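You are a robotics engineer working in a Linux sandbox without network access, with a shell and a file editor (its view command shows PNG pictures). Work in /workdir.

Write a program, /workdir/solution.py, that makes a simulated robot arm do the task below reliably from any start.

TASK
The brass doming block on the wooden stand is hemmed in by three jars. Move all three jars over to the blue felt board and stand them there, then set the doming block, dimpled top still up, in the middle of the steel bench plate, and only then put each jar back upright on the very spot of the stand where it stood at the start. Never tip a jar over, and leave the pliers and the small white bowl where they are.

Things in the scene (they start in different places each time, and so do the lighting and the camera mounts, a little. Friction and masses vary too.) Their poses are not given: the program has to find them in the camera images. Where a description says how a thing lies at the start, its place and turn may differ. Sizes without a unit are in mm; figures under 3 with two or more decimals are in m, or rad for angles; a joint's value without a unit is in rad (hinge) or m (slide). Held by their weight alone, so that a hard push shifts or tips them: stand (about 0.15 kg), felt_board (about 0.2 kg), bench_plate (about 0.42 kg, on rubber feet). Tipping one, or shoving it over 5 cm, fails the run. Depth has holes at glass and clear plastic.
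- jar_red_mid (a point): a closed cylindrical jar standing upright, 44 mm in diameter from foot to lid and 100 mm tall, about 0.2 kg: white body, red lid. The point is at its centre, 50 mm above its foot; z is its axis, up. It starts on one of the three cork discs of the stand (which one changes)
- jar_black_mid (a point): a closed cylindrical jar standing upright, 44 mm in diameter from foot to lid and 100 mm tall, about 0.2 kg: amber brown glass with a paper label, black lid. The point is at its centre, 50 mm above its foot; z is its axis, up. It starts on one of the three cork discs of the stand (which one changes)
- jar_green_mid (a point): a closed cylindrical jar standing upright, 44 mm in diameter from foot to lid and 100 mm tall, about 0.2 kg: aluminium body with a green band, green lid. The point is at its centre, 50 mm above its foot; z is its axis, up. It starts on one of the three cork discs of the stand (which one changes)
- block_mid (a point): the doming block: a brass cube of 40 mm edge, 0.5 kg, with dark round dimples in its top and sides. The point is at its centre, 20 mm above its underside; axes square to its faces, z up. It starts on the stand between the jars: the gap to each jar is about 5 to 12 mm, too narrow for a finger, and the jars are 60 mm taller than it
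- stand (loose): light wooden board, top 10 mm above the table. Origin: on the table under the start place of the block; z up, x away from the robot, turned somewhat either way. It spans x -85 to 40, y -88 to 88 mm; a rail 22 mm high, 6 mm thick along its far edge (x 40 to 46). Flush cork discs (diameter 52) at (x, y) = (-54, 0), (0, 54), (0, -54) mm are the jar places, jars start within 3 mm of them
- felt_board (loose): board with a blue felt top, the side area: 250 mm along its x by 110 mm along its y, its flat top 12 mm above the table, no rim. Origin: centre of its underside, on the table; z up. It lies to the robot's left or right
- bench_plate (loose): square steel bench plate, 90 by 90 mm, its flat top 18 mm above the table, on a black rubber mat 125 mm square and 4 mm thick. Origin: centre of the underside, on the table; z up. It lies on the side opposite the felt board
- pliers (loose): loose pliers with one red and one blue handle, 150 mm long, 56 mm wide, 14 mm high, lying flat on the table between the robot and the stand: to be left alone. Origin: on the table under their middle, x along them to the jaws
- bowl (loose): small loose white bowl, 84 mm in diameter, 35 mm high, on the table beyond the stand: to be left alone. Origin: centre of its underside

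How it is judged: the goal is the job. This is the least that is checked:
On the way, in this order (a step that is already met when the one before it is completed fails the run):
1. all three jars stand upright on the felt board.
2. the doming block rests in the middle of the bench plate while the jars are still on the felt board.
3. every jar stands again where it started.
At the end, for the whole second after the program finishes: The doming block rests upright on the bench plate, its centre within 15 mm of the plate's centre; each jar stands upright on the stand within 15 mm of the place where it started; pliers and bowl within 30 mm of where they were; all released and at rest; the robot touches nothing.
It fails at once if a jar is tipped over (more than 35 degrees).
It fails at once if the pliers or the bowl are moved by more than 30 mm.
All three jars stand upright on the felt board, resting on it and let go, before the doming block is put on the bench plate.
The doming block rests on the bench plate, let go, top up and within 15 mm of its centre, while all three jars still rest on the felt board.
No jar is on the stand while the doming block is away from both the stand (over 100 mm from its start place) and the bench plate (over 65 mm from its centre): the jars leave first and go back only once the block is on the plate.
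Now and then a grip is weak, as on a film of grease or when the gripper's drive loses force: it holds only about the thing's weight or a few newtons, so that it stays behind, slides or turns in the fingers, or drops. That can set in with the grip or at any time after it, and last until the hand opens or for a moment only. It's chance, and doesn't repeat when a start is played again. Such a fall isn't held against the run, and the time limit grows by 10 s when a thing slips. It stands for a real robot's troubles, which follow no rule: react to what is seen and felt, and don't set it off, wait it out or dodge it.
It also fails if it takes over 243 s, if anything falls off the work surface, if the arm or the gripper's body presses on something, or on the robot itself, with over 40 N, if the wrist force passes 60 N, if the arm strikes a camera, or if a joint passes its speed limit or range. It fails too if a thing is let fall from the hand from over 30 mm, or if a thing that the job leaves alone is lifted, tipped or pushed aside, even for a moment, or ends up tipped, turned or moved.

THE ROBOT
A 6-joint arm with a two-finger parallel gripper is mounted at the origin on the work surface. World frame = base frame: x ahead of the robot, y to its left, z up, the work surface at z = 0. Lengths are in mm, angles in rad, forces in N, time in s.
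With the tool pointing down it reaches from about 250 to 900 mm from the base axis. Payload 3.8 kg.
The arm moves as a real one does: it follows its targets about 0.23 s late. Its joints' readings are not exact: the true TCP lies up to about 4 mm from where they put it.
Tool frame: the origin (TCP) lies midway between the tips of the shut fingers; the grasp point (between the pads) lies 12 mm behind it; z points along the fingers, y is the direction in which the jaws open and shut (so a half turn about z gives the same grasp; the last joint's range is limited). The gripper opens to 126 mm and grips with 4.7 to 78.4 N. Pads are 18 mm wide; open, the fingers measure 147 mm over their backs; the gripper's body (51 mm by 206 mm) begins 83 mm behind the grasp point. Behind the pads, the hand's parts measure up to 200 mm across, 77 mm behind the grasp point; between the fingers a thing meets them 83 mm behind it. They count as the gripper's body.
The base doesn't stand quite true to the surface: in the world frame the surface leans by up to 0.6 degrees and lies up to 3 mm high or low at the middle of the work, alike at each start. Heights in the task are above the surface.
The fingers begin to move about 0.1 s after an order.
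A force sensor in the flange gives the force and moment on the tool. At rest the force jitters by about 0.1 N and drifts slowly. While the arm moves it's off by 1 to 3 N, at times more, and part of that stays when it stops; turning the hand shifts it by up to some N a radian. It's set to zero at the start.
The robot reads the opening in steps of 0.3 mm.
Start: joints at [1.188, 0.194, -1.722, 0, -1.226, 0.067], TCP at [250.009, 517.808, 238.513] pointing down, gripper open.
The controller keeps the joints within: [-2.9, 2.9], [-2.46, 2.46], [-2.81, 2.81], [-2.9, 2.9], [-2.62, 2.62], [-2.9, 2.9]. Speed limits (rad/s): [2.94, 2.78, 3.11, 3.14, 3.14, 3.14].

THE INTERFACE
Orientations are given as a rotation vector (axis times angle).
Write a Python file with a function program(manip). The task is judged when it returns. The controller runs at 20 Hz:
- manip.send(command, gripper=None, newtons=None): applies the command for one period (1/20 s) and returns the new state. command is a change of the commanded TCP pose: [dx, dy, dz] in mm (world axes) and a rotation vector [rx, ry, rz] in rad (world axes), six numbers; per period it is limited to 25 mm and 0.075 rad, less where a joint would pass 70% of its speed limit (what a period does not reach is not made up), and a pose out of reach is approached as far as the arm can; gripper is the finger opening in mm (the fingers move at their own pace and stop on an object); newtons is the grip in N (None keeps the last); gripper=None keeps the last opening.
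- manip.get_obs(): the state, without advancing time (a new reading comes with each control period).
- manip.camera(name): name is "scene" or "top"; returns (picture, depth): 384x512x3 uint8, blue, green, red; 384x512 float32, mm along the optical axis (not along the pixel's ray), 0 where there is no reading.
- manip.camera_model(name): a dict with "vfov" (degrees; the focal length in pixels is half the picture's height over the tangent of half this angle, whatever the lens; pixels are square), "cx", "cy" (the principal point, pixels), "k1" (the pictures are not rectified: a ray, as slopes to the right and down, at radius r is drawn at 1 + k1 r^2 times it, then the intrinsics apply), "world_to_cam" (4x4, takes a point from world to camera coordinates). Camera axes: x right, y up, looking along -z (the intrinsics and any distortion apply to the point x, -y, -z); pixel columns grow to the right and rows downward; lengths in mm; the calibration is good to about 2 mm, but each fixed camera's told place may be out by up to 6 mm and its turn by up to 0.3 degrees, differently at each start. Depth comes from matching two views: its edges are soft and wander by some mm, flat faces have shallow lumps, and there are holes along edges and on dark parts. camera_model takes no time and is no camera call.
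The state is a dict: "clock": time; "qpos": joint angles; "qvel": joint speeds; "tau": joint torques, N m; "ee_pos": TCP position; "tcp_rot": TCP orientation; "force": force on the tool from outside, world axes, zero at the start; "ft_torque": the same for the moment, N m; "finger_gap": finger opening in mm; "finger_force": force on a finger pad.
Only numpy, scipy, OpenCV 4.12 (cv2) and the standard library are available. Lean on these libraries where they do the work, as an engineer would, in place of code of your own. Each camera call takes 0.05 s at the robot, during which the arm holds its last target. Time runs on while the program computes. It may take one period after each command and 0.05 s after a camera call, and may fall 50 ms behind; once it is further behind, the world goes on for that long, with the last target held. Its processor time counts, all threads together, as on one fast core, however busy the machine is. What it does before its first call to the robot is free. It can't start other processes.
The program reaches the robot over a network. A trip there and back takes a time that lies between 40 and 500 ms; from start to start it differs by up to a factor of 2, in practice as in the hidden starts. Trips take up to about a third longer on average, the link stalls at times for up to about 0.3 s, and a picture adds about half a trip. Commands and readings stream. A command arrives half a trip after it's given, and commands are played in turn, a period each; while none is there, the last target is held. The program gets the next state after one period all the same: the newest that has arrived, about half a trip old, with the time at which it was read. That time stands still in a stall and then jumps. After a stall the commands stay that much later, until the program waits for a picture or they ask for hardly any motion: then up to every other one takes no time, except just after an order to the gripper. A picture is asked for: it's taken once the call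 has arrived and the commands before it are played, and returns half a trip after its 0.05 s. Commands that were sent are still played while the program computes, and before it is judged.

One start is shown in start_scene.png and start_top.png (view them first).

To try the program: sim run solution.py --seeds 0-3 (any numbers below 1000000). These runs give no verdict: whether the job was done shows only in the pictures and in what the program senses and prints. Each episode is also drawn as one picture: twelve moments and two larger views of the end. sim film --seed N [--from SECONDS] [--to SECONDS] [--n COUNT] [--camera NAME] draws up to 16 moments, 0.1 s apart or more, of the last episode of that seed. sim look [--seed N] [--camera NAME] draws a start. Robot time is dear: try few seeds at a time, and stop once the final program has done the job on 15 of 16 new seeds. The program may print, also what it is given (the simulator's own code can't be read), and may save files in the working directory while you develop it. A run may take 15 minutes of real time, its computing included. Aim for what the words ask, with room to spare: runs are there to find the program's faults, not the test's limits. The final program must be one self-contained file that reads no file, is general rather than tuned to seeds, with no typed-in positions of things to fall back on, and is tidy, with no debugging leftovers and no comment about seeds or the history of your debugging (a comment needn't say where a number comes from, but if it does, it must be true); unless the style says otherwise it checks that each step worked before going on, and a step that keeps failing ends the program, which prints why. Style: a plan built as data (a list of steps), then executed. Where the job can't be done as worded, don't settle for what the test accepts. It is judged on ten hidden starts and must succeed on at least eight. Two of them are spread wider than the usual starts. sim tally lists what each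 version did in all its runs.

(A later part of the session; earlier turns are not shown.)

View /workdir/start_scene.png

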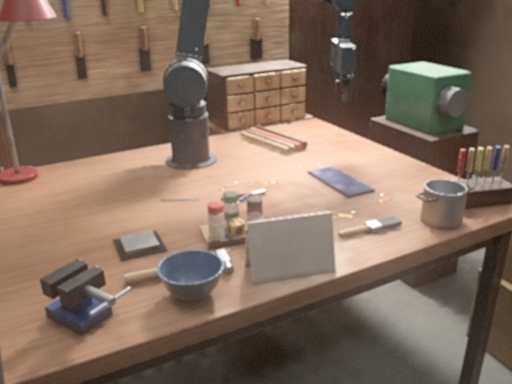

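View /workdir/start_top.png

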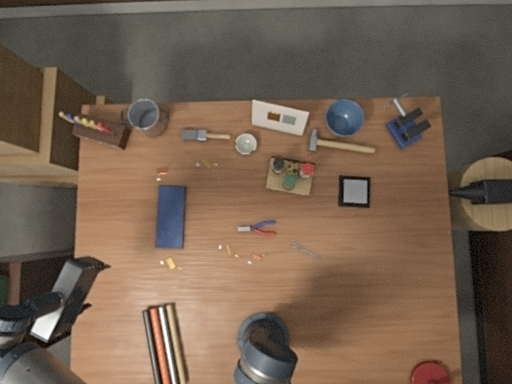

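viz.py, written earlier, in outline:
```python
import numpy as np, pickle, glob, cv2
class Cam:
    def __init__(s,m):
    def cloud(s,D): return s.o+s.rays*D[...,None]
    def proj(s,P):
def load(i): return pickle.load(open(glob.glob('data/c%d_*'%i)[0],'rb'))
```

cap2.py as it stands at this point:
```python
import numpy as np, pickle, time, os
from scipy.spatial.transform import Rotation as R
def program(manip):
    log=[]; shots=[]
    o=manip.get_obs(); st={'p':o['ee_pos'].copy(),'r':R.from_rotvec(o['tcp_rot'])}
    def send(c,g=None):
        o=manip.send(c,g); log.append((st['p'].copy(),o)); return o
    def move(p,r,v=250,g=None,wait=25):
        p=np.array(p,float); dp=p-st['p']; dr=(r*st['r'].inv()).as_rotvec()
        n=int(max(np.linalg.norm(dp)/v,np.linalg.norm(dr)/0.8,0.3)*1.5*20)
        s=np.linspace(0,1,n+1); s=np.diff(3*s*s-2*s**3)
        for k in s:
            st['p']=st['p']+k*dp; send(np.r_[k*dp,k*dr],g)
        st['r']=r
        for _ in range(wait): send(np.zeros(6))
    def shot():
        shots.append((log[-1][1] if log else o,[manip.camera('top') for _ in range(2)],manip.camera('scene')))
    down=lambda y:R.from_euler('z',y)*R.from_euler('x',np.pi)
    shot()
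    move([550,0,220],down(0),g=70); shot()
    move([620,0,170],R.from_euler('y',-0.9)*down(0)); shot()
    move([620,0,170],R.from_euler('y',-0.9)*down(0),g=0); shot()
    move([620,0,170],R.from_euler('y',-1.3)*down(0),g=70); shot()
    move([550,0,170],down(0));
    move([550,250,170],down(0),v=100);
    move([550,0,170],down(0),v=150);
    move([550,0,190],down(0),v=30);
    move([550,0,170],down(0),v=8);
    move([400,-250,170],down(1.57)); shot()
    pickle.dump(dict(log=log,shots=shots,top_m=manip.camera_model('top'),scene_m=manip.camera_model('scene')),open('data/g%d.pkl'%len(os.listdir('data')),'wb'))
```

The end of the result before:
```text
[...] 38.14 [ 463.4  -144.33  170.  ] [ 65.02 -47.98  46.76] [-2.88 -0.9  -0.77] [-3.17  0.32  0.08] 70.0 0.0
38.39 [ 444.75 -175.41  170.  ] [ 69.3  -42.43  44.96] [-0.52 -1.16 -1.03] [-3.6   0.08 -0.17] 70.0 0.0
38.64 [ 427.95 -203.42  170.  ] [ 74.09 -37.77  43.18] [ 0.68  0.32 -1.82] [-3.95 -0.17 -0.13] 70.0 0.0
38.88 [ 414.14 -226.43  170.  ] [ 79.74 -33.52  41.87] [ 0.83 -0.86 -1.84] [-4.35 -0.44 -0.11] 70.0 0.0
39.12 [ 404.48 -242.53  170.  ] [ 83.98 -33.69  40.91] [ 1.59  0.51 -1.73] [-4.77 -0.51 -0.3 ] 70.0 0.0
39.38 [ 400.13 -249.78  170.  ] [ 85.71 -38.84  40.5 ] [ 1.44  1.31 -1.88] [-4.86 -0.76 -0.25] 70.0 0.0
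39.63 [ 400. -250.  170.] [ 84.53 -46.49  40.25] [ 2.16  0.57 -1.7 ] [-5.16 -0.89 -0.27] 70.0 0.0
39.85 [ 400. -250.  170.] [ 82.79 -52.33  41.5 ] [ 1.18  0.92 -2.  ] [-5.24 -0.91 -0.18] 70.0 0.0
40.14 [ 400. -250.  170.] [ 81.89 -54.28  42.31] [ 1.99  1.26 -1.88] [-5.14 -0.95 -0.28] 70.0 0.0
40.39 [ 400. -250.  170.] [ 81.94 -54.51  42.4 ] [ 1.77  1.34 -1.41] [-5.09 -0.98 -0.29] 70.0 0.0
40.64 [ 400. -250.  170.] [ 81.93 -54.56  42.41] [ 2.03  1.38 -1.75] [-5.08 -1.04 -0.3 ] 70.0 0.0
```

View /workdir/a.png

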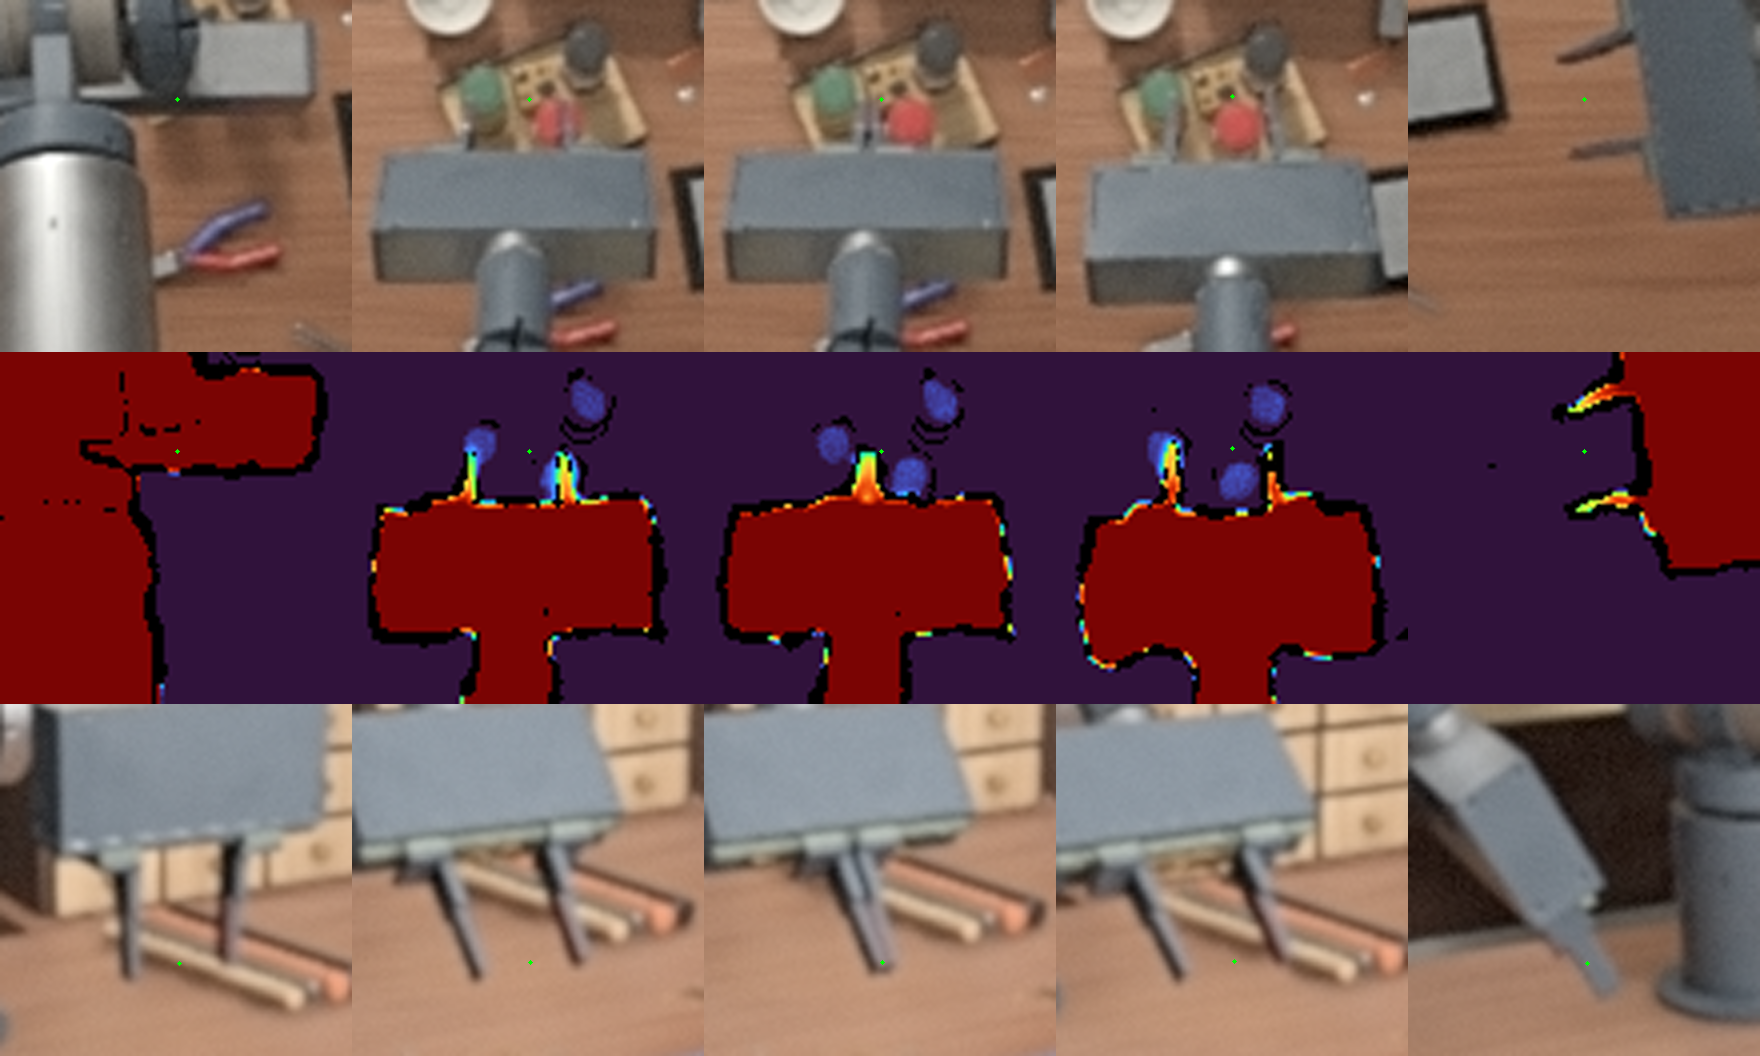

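```bash
cd /workdir; python3 - <<'E'
s=open('cap2.py').read()
a=s.index("    shot()\n    move([550,0,220]"); b=s.index("    pickle.dump")
s=s[:a]+'''    move([330,330,230],down(1.3),g=0,wait=8); shot()
    move([480,-60,160],R.from_euler('x',-0.8)*down(np.pi/2),v=200); shot()
    move([320,0,180],down(np.pi/2)); shot()
    move([320,0,180],down(0)); shot()
    move([330,0,12],down(0))
    f0=np.mean([l[1]['force'] for l in log[-10:]],0)
    for k in range(16):
        move(st['p']-[0,0,1.5],down(0),wait=8)
        f=log[-1][1]['force']-f0; print(st['p'][2],log[-1][1]['ee_pos'].round(2),f.round(1))
        if f[2]>14: break
    for k in range(3):
        move(st['p'],down(0),wait=8); print(log[-1][1]['force']-f0)
    move([330,0,40],down(0),wait=2)
'''+s[b:].replace("len(os.listdir('data'))","(time.time_ns()%100000+100000)")
open('cap3.py','w').write(s)
E
sim run cap3.py --seeds 6-8
cat > v4.py <<'E'
from viz import *
from scipy.spatial.transform import Rotation as R
np.set_printoptions(precision=2,suppress=True,linewidth=200)
A=[];B=[]
for f in sorted(glob.glob('data/g1?????.pkl')):
    d=pickle.load(open(f,'rb')); c=Cam(d['top_m'])
    o,fr,sc=d['shots'][1]; I,D=avg(fr); print(o['qpos'],o['ee_pos'])
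    r=R.from_rotvec(o['tcp_rot']); p=c.proj(o['ee_pos']+r.apply([0,0,-90])); u,v=np.round(p).astype(int)
    q=cv2.resize(I[v-51:v+51,u-51:u+51],None,fx=5,fy=5,interpolation=cv2.INTER_CUBIC)
    for P in [[0,0,0]]+[[x,y,z] for x in(-25.5,25.5) for y in(-103,103) for z in(-95,-170)]+[[x,y,0] for x in(-9,9) for y in(-10.5,10.5)]:
        p=c.proj(o['ee_pos']+r.apply(P)); cv2.circle(q,tuple(np.round((p-[u-51,v-51]+.5)*5-.5).astype(int)),2,(0,255,0) if P[0]>0 else (0,0,255),-1)
    A.append(np.vstack([q,avg(d['shots'][2][1])[0][:,:510],avg(d['shots'][3][1])[0][:,:510]]))
cv2.imwrite('a.png',np.hstack(A))
E
python3 v4.py
```

View /workdir/a.png

```text
seed 6: ran (31.92 s)
  peaks (forces smoothed over 0.04 s; joint_speed as a share of its limit): {'wrist_N': 42.08, 'joint_speed': 0.26}
  printed:
    10.500000000000032 [3.3027e+02 2.9000e-01 1.1650e+01] [ 0.3 -0.7 -0.6]
    9.000000000000032 [3.305e+02 3.200e-01 1.018e+01] [-0.3 -0.8 -0.1]
    7.500000000000032 [329.99   0.58   8.51] [-0.2 -0.4 -0.2]
    6.00000000000003 [330.3    0.6    7.18] [-0.4 -0.9 -0.5]
    4.500000000000028 [329.72   0.54   5.45] [ 0.  -0.6 -0.5]
    3.0000000000000284 [330.05   0.58   4.11] [ 0.4 -0.6 -0.4]
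    1.5000000000000286 [330.36   0.62   2.79] [ 0.2 -0.6 -0.4]
    2.864375403532904e-14 [329.91   0.55   1.55] [-4.6  0.1 34.5]
    [-5.55856663  0.85200249 41.84730866]
    [-5.57027941  0.75456421 41.47604245]
    [-5.50706526  0.33734406 41.51218898]
seed 7: ran (31.26 s)
  peaks (forces smoothed over 0.04 s; joint_speed as a share of its limit): {'wrist_N': 37.06, 'joint_speed': 0.26}
  printed:
    10.500000000000032 [3.3041e+02 2.9000e-01 1.1680e+01] [ 0.  -0.2  3.9]
    9.000000000000032 [3.2989e+02 2.4000e-01 9.9300e+00] [-0.1 -0.2  0.3]
    7.500000000000032 [330.15   0.58   8.53] [ 0.2 -0.3  0.8]
    6.00000000000003 [330.47   0.62   7.15] [ 0.1 -0.2  0.7]
    4.500000000000028 [329.98   0.57   5.45] [ 0.2 -0.4  0.2]
    3.0000000000000284 [330.27   0.6    4.05] [ 0.7 -0.6  1. ]
    1.5000000000000286 [329.77   0.54   2.39] [ 0.4 -0.6  1. ]
    2.864375403532904e-14 [330.15   0.59   1.57] [-3.9  1.  31.9]
    [-4.66914865  1.21163467 36.98958495]
    [-4.38728959  1.24770562 36.90260565]
    [-4.70262527  1.36600666 37.02564546]
seed 8: ran (32.28 s)
  peaks (forces smoothed over 0.04 s; joint_speed as a share of its limit): {'wrist_N': 36.83, 'joint_speed': 0.26}
  printed:
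    10.500000000000032 [3.3032e+02 2.9000e-01 1.1710e+01] [-0.1  0.1 -0.6]
    9.000000000000032 [3.3052e+02 3.1000e-01 1.0290e+01] [ 0.3  0.6 -0.1]
    7.500000000000032 [329.95   0.56   8.53] [-0.3  0.4 -0.1]
    6.00000000000003 [330.3    0.6    7.21] [ 0.1 -0.3  0.2]
    4.500000000000028 [329.74   0.54   5.49] [1.  1.  0.1]
    3.0000000000000284 [330.05   0.58   4.07] [-0.   0.1 -0.1]
    1.5000000000000286 [330.33   0.62   3.04] [0.1 0.5 0.3]
    2.864375403532904e-14 [330.19   0.59   1.56] [-2.6  1.7 30.6]
    [-3.73645034  1.83718453 36.73618317]
    [-3.49471852  2.03470677 36.24921148]
    [-3.55670919  1.73740608 36.71867915]
seed 6 drawn, picture: /workdir/pics/film_10_6.png
seed 7 drawn, picture: /workdir/pics/film_10_7.png
seed 8 drawn, picture: /workdir/pics/film_10_8.png
3 run
[ 0.42  0.29 -2.09 -0.75 -1.27 -0.72] [480.22 -59.49 160.89]
[ 0.42  0.29 -2.09 -0.75 -1.27 -0.72] [480.23 -59.48 160.91]
[ 0.42  0.29 -2.09 -0.75 -1.27 -0.72] [480.26 -59.48 160.93]
```

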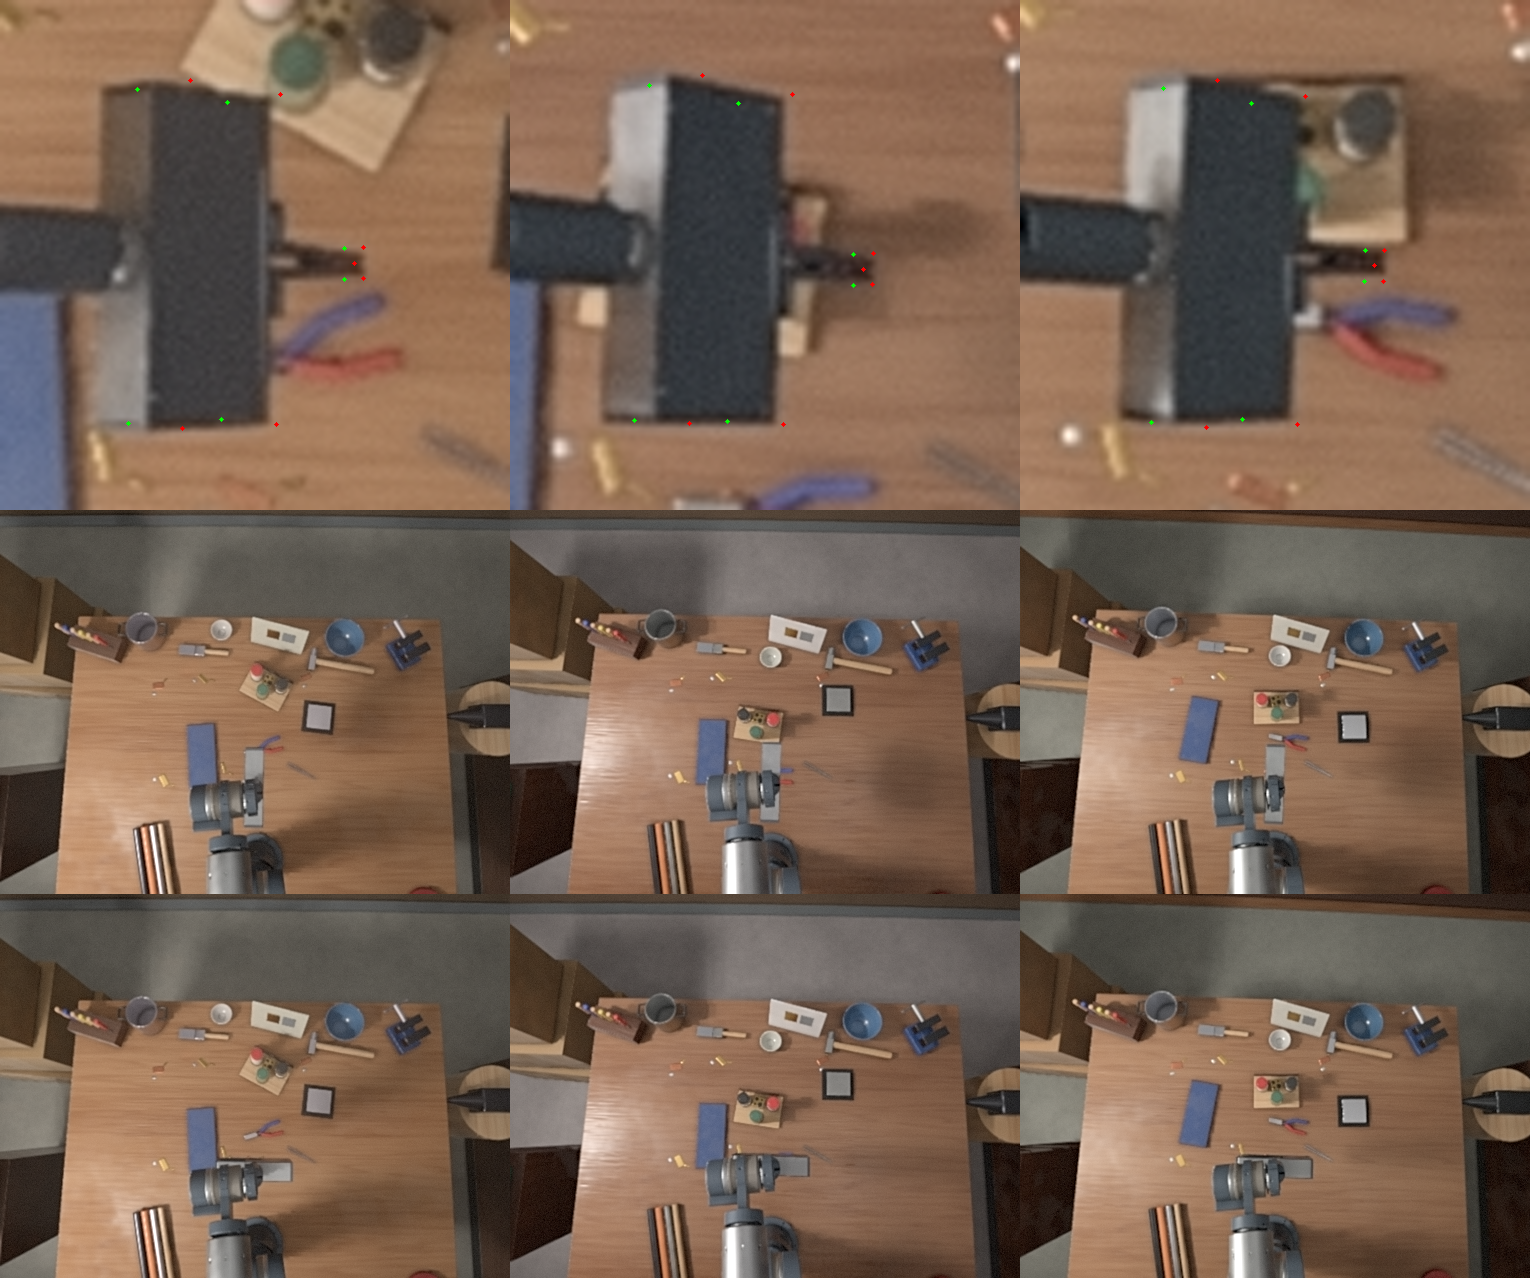

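```bash
cd /workdir; cat > p1.py <<'E'
"""Clear three jars off the stand, put the doming block on the bench plate, bring the jars back.

The job is a list of steps (see `make_plan`). Each step carries one thing to one place and is
checked in a new picture from the top camera before the next begins. Units: mm, rad, N, s.
"Height" is measured from the work surface; "yaw" is the direction of the tool's x axis.
"""
from dataclasses import dataclass
from itertools import combinations, permutations

import cv2
import numpy as np
from scipy import ndimage, sparse
from scipy.optimize import least_squares, linear_sum_assignment
from scipy.sparse.csgraph import dijkstra
from scipy.spatial import cKDTree
from scipy.spatial.transform import Rotation

cv2.setNumThreads(1)

# The things.
JARS = ("red jar", "green jar", "black jar")
BLOCK = "doming block"
JAR_WIDTH, JAR_HEIGHT, BLOCK_EDGE = 44.0, 100.0, 40.0
JAR_SPACINGS = (76.4, 76.4, 108.0)
STAND_SIZE, STAND_TOP, STAND_MIDDLE_X = (131.0, 176.0), 10.0, -19.5
RAIL_X, RAIL_TOP = 43.0, 22.0
FELT_SIZE, FELT_TOP = (250.0, 110.0), 12.0
PLATE_SIZE, PLATE_TOP = (90.0, 90.0), 18.0
MAT_SIZE, MAT_TOP = (125.0, 125.0), 4.0

# The part of the work surface that is searched and planned in.
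CELL = 3.0
GRID = np.stack(np.meshgrid(np.arange(300, 900, CELL), np.arange(-600, 600, CELL),
                            indexing="ij"), -1)
GRID_MIDDLE = GRID.mean((0, 1))


class Failure(Exception):
    """The job cannot go on."""


# ---------------------------------------------------------------- geometry

def turned(points, angle):
    c, s = np.cos(angle), np.sin(angle)
    return np.asarray(points, float) @ np.array([[c, s], [-s, c]])


def distance(a, b):
    return np.linalg.norm(np.subtract(a, b), axis=-1)


def box_distance(points, size):
    """Distance from a rectangle centred on the origin; negative inside it."""
    over = np.abs(points) - np.divide(size, 2)
    return np.linalg.norm(np.maximum(over, 0), axis=-1) + np.minimum(over.max(-1), 0)


def circle_outline(diameter):
    angles = np.linspace(0, 2 * np.pi, 48, endpoint=False)
    normals = np.c_[np.cos(angles), np.sin(angles)]
    return normals * diameter / 2, normals


def box_outline(size):
    along = np.linspace(-0.85, 0.85, 14)
    side = np.c_[np.ones_like(along), along]
    angles = np.arange(4) * np.pi / 2
    points = np.vstack([turned(side, a) for a in angles]) * size / 2
    return points, np.repeat(np.c_[np.cos(angles), np.sin(angles)], len(along), 0)


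def square_grid(reach, step):
    ticks = np.arange(-reach, reach + step / 2, step)
    return np.stack(np.meshgrid(ticks, ticks, indexing="ij"), -1)


@dataclass
class Spot:
    """Where something is: centre, turn, and the height of its top."""
    xy: np.ndarray
    angle: float
    top: float

    def local(self, xy):
        return turned(xy - self.xy, -self.angle)

    def world(self, xy):
        return self.xy + turned(xy, self.angle)


# ---------------------------------------------------------------- seeing

class Camera:
    """The top camera and the plane of the work surface."""

    def __init__(self, manip):
        self.manip = manip
        model = manip.camera_model("top")
        self.focal = 192 / np.tan(np.radians(model["vfov"]) / 2)
        self.centre, self.k1 = np.array([model["cx"], model["cy"]]), model["k1"]
        pose = np.linalg.inv(model["world_to_cam"])
        self.axes, self.origin = pose[:3, :3] * [1, -1, -1], pose[:3, 3]
        drawn = (np.dstack(np.meshgrid(np.arange(512), np.arange(384))) - self.centre) / self.focal
        slopes = drawn
        for _ in range(4):
            slopes = drawn / (1 + self.k1 * (slopes ** 2).sum(-1, keepdims=True))
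        self.rays = np.dstack([slopes, np.ones((384, 512))]) @ self.axes.T
        self.lean = np.zeros(2)

    def shoot(self, count):
        """Mean picture and mean depth (NaN without a reading) of some frames."""
        pictures, depths = zip(*[self.manip.camera("top") for _ in range(count)])
        readings = np.count_nonzero(depths, axis=0)
        depth = np.sum(depths, 0) / np.where(readings > 0, readings, np.nan)
        return np.mean(pictures, 0, dtype=np.float32) / 255, depth

    def cloud(self, depth):
        return self.origin + self.rays * depth[..., None]

    def project(self, points):
        seen = (points - self.origin) @ self.axes
        slopes = seen[..., :2] / seen[..., 2:]
        bend = 1 + self.k1 * (slopes ** 2).sum(-1, keepdims=True)
        return slopes * bend * self.focal + self.centre

    def at_height(self, xy, height):
        """The world point(s) that far above the work surface."""
        z = (xy - GRID_MIDDLE) @ self.lean + height
        return np.concatenate([xy, np.expand_dims(z, -1)], -1)

    def level(self, depth):
        """Fit the surface's lean, and shift the camera so that its middle lies at z = 0."""
        points = self.cloud(depth)[::3, ::3].reshape(-1, 3)
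        points = points[(box_distance(points[:, :2] - GRID_MIDDLE, (500, 1000)) < 0)
                        & (np.abs(points[:, 2]) < 30)]
        terms = np.c_[points[:, :2] - GRID_MIDDLE, np.ones(len(points))]
        plane = least_squares(lambda p: terms @ p - points[:, 2], [0, 0, np.median(points[:, 2])],
                              jac=lambda p: terms.copy(), loss="cauchy", f_scale=2).x
        self.lean = plane[:2]
        self.origin[2] -= plane[2]


class View:
    """One look at the table, and the means to find things in it."""

    def __init__(self, camera, picture, depth):
        self.camera = camera
        self.lab = cv2.cvtColor(picture, cv2.COLOR_BGR2Lab)
        self.hsv = cv2.cvtColor(picture, cv2.COLOR_BGR2HSV)
        cloud = camera.cloud(depth)
        self.xy = cloud[..., :2]
        self.height = cloud[..., 2] - camera.at_height(self.xy, 0)[..., 2]

    def sample(self, image, points):
        pixels = self.camera.project(points).astype(np.float32)
        return cv2.remap(np.asarray(image, np.float32), pixels, None, cv2.INTER_LINEAR)

    def patch(self, image, xy, height, reach):
        """Median of an image over a small level square."""
        values = self.sample(image, self.camera.at_height(xy + square_grid(reach, 2), height))
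        return np.ma.median(np.ma.masked_invalid(values.reshape(-1, *values.shape[2:])), 0)

    def match(self, mask, height, shape, angles=(0.0,), rim=12):
        """How well, and at what turn, the mask fills a shape but not its rim, per grid cell."""
        plan = self.sample(mask, self.camera.at_height(GRID, height))
        offsets = square_grid(150, CELL)
        scores = []
        for angle in angles:
            outside = shape(turned(offsets, -angle))
            inner, ring = outside < 0, (outside > CELL) & (outside < CELL + rim)
            cut = min(np.argwhere(ring).min(), len(ring) - 1 - np.argwhere(ring).max())
            kernel = inner / inner.sum() - ring / ring.sum()
            scores.append(cv2.filter2D(plan, -1, kernel[cut:len(ring) - cut, cut:len(ring) - cut]))
        return np.max(scores, 0), np.asarray(angles)[np.argmax(scores, 0)]

    def edge_shift(self, points, normals, reach):
        """The level shift that lays an outline (3D) best on colour edges, and its contrast."""
        shift = np.zeros(2)
        for span, step in ((reach, 1.5), (1.5, 0.3)):
            shifts = shift + square_grid(span, step).reshape(-1, 2)
            moved = points + np.pad(shifts, ((0, 0), (0, 1)))[:, None]
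            across = (self.sample(self.lab, moved + 2 * normals)
                      - self.sample(self.lab, moved - 2 * normals))
            contrast = np.sqrt(np.linalg.norm(across, axis=-1)).mean(1)
            shift = shifts[contrast.argmax()]
        return shift, contrast.max() ** 2

    def refine(self, spot, outline, turns=(0.0,), reach=6):
        """Move and turn a spot so that its outline lies on the picture's edges."""
        fits = []
        for angle in spot.angle + np.asarray(turns):
            points = self.camera.at_height(spot.xy + turned(outline[0], angle), spot.top)
            normals = np.pad(turned(outline[1], angle), ((0, 0), (0, 1)))
            shift, contrast = self.edge_shift(points, normals, reach)
            fits.append((contrast, Spot(spot.xy + shift, angle, spot.top)))
        return max(fits, key=lambda fit: fit[0])[1]

    def find_board(self, name, mask, size, top, angles):
        score, angle = self.match(mask, top, lambda p: box_distance(p, size), angles)
        best = np.unravel_index(score.argmax(), score.shape)
        if score[best] < 0.5:
            raise Failure(f"the {name} is not to be seen")
        return self.refine(Spot(GRID[best], angle[best], top), box_outline(size),
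                           np.linspace(-0.09, 0.09, 9))

    def find_felt(self):
        hue, saturation = self.hsv[..., 0], self.hsv[..., 1]
        blue = (hue > 190) & (hue < 275) & (saturation > 0.12) & ~(self.height > 30)
        return self.find_board("felt board", blue, FELT_SIZE, FELT_TOP,
                               np.arange(-np.pi / 2, np.pi / 2, 0.15))

    def find_plate(self):
        """The plate is raised and neither it nor its mat has the colour of wood or felt."""
        grey = np.hypot(self.lab[..., 1], self.lab[..., 2]) < 12
        raised = (self.height > 11) & (self.height < 30)
        mask = (grey | raised) & ~(self.height > 30) & (self.lab[..., 2] > -12)
        mat = self.find_board("bench plate", mask, MAT_SIZE, MAT_TOP, np.arange(0, np.pi / 2, 0.15))
        plate = self.refine(Spot(mat.xy, mat.angle, PLATE_TOP), box_outline(PLATE_SIZE), reach=3)
        if not abs(self.patch(self.height, plate.xy, PLATE_TOP, 30) - PLATE_TOP) < 8:
            raise Failure("what looks like the bench plate has the wrong height")
        return plate

    def find_lids(self, allowed):
        """Round tops at the height of a standing jar; dark lids may lack depth."""
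        tall = ~((self.height < 80) | (self.height > 135))
        level = JAR_HEIGHT + STAND_TOP
        score, _ = self.match(tall, level, lambda p: distance(p, 0) - JAR_WIDTH / 2)
        peaks = (score == ndimage.maximum_filter(score, 13)) & (score > 0.5) & allowed
        lids = []
        for xy in GRID[peaks]:
            if all(distance(xy, lid.xy) > JAR_WIDTH / 2 for lid in lids):
                top = np.ma.filled(self.patch(self.height, xy, level, 8), level)
                lids.append(self.refine_lid(Spot(xy, 0.0, float(top))))
        return lids

    def refine_lid(self, lid):
        """Leave out the arc that faces the camera, where the jar's side joins the lid."""
        points, normals = circle_outline(JAR_WIDTH)
        to_camera = self.camera.origin[:2] - lid.xy
        clear = normals @ to_camera < 0.5 * np.linalg.norm(to_camera)
        return self.refine(lid, (points[clear], normals[clear]), reach=7.5)

    def name_lids(self, lids):
        """Tell the jars apart by how red or green their lids are."""
        redness = np.array([self.patch(self.lab, lid.xy, lid.top, 10)[1] for lid in lids])
        misfit = np.abs(np.subtract.outer([45.0, -20.0, 0.0], redness))
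        return {JARS[j]: lids[k] for j, k in zip(*linear_sum_assignment(misfit))}

    def find_block(self, allowed):
        level = BLOCK_EDGE + STAND_TOP
        size = (BLOCK_EDGE, BLOCK_EDGE)
        mask = (self.height > 30) & (self.height < 72)
        score, angle = self.match(mask, level, lambda p: box_distance(p, size),
                                  np.arange(0, np.pi / 2, 0.2), rim=6)
        best = np.unravel_index(np.where(allowed, score, -1).argmax(), score.shape)
        if score[best] < 0.4:
            return None
        top = float(np.ma.filled(self.patch(self.height, GRID[best], level, 8), level))
        return self.refine(Spot(GRID[best], angle[best], top), box_outline(size),
                           np.arange(-np.pi / 4, np.pi / 4, 0.06), reach=6)
E
cat > t1.py <<'E'
from p1 import *
import pickle,glob,time
np.set_printoptions(precision=1,suppress=True,linewidth=200)
class M:
    def __init__(s,m,fr): s.m=m; s.fr=list(fr)
    def camera_model(s,n): return s.m
    def camera(s,n): return s.fr.pop(0)
S=[]
for f in sorted(glob.glob('data/c*')): d=pickle.load(open(f,'rb')); S.append((d['top_m'],d['top']))
for f in sorted(glob.glob('data/g1?????.pkl')): d=pickle.load(open(f,'rb')); S.append((d['top_m'],d['shots'][0][1]))
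A=[]
for m,fr in S:
    c=Camera(M(m,fr)); I,D=c.shoot(2); t=time.time(); c.level(D); v=View(c,I,D)
    fe=v.find_felt(); pl=v.find_plate(); L=v.find_lids(True)
    tri=min(combinations(L,3),key=lambda t:np.abs(np.sort([distance(a.xy,b.xy) for a,b in combinations(t,2)])-JAR_SPACINGS).sum())
    J=v.name_lids(tri); a,b=max(combinations(tri,2),key=lambda p:distance(p[0].xy,p[1].xy)); mid=(a.xy+b.xy)/2
    B=v.find_block(distance(GRID,mid)<15); sa=np.arctan2(*(a.xy-b.xy)[::-1])
    print('%.2f'%(time.time()-t),len(L),np.sort([distance(a.xy,b.xy) for a,b in combinations(tri,2)]),np.array([j.top for j in J.values()]),[v.patch(v.lab,j.xy,j.top,10).data for j in J.values()],'B',B.xy-mid,round(B.top,1),round((np.degrees(B.angle-sa)+45)%90-45),mid,fe.xy,pl.xy)
    u,w=c.project(c.at_height(mid,50)).astype(int); k=4
    q=cv2.resize((I[w-30:w+35,u-125:u+125]*255).astype(np.uint8),None,fx=k,fy=k,interpolation=cv2.INTER_CUBIC)
    for s,o in [(fe,box_outline(FELT_SIZE)),(pl,box_outline(PLATE_SIZE)),(B,box_outline((40,40)))]+[(j,circle_outline(44)) for j in tri]:
        for p in c.project(c.at_height(s.world(o[0]),s.top)): cv2.circle(q,tuple(np.round((p-[u-125,w-30]+.5)*k-.5).astype(int)),0,(255,255,0),-1)
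    A.append(q)
    P=c.cloud(D); m=(abs(P[...,1]+60)<120)&(P[...,0]>780)&(P[...,0]<1000)&(v.height>100); print('   card',np.percentile(P[m][:,0],[2,98]),np.percentile(v.height[m],98))
A.append(A[0]*0); cv2.imwrite('a.png',np.hstack([np.vstack(A[:5]),np.vstack(A[5:])]))
print('hand')
for f in sorted(glob.glob('data/g1?????.pkl')):
    d=pickle.load(open(f,'rb')); c=Camera(M(d['top_m'],d['shots'][0][1]+d['shots'][1][1])); c.level(c.shoot(2)[1]); v=View(c,*c.shoot(2)); o=d['shots'][1][0]; r=Rotation.from_rotvec(o['tcp_rot'])
    def scan(P,n):
        P=np.array(P,float); n=np.array(n,float); s=np.arange(-20,20,.25)
        Q=o['ee_pos']+r.apply((P[None]+s[:,None,None]*n).reshape(-1,3)).reshape(len(s),-1,3); N=r.apply(n)
        g=np.sqrt(np.linalg.norm(v.sample(v.lab,Q+2*N)-v.sample(v.lab,Q-2*N),axis=-1)).mean(1); return s[g.argmax()]
    ys=np.r_[-95:-50:5,50:95:5]
    print([scan([[-25.5,y,-95] for y in ys],[0,0,1]),scan([[-9,y,0] for y in(-4,0,4)],[0,0,1]),scan([[-25.5,y,-190] for y in ys],[0,0,1])],
      [scan([[-25.5,s*103,z] for z in range(-180,-105,5)],[0,1,0]) for s in(1,-1)], r.apply([-1,0,0]))
E
python3 t1.py
```

View /workdir/a.png

```text
0.52 7 [ 71.8  77.9 103.8] [110.1 107.4 107.8] [array([52.5, 43.3, 24.6], dtype=float32), array([ 54.9, -14.9,   9.8], dtype=float32), array([34.1,  0.4,  3.5], dtype=float32)] B [1.5 2.1] 47.9 -4 [663.9 -18.9] [559.5 247.5] [ 531.9 -222. ]
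   card [821.1 880.4] 133.5821453241831
0.40 6 [ 74.2  80.4 108.1] [109.7 109.7 107.9] [array([52.1, 43.4, 24.4], dtype=float32), array([ 48.9, -13.2,   8.9], dtype=float32), array([31.1,  1. ,  3.2], dtype=float32)] B [-6.3  7.8] 49.3 15 [526.2  59.7] [ 447.6 -348.6] [492.3 252.9]
   card [832.3 889. ] 136.37402178853907
0.39 5 [ 74.8  75.7 105. ] [109.9 111.4 111.8] [array([48.5, 39.6, 22.2], dtype=float32), array([ 51.8, -14.2,   8.9], dtype=float32), array([32.1,  0.7,  3.9], dtype=float32)] B [ 2.  -0.6] 49.0 -34 [489.1  48. ] [468. 366.] [ 510.6 -318.3]
   card [827.6 882.9] 137.13170056059502
0.48 6 [ 73.5  74.  105.3] [110.2 108.7 110.1] [array([43.4, 37.6, 21.1], dtype=float32), array([ 44. , -12.1,   8.1], dtype=float32), array([26.4,  0.7,  2.5], dtype=float32)] B [ 4.4 -0.9] 49.5 -2 [558.1 -21.6] [486.6 406.2] [ 425.7 -399. ]
   card [834.5 894.7] 134.92448513502998
0.47 9 [ 73.4  77.8 105.6] [110.4 108.3 108.8] [array([50. , 40.4, 22.6], dtype=float32), array([ 52.4, -15.6,   8.6], dtype=float32), array([29.6,  0.4,  3. ], dtype=float32)] B [-1.2  8.9] 48.0 28 [626.4  34.6] [ 552.9 -310.8] [508.8 277.5]
   card [821.7 881.4] 133.34474299152274
0.37 8 [ 71.   75.1 105.5] [108.2 111.7 110.7] [array([46.8, 40.5, 23.1], dtype=float32), array([ 50.7, -13.1,   9. ], dtype=float32), array([28.9,  0.9,  3. ], dtype=float32)] B [-4.5 -1.6] 48.0 -10 [564.3 121. ] [611.7 308.1] [ 456.9 -232.2]
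   card [827.2 886.5] 135.36508827298587
0.34 6 [ 72.5  75.  104.5] [110.3 109.8 110. ] [array([41.4, 32.4, 19.8], dtype=float32), array([37.4, -6.7,  8.3], dtype=float32), array([26.8,  2.2,  5.3], dtype=float32)] B [ 8.5 -6.3] 51.8 -13 [671.  -43.8] [379.5 213.6] [ 537.3 -238.8]
   card [824.8 884.9] 133.55622183359242
0.35 6 [ 76.6  76.9 106.6] [110.  107.6 109.2] [array([51.3, 46.1, 25.4], dtype=float32), array([ 48.5, -11.7,   7.4], dtype=float32), array([33.1,  1.3,  3. ], dtype=float32)] B [-2.1 -0.8] 50.7 -4 [517.8  55. ] [389.1 239.7] [ 602.4 -249. ]
   card [825.8 884.2] 135.04243953474617
0.34 6 [ 71.7  74.6 105.3] [109.  109.9 109.5] [array([50.7, 43.1, 24.7], dtype=float32), array([ 49.8, -13.7,   8.8], dtype=float32), array([30.1,  0.6,  3.3], dtype=float32)] B [-6.6  8.2] 50.3 -28 [584.4  -1.1] [474.  298.5] [ 498.3 -307.5]
   card [828.9 885.5] 135.22313986545805
hand
[np.float64(-8.25), np.float64(1.0), np.float64(-7.5)] [np.float64(-4.0), np.float64(0.0)] [ 0.  -0.7  0.7]
[np.float64(-6.5), np.float64(-2.25), np.float64(-6.5)] [np.float64(-4.0), np.float64(-0.25)] [ 0.  -0.7  0.7]
[np.float64(-5.0), np.float64(0.5), np.float64(-5.25)] [np.float64(0.0), np.float64(2.25)] [ 0.  -0.7  0.7]
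```

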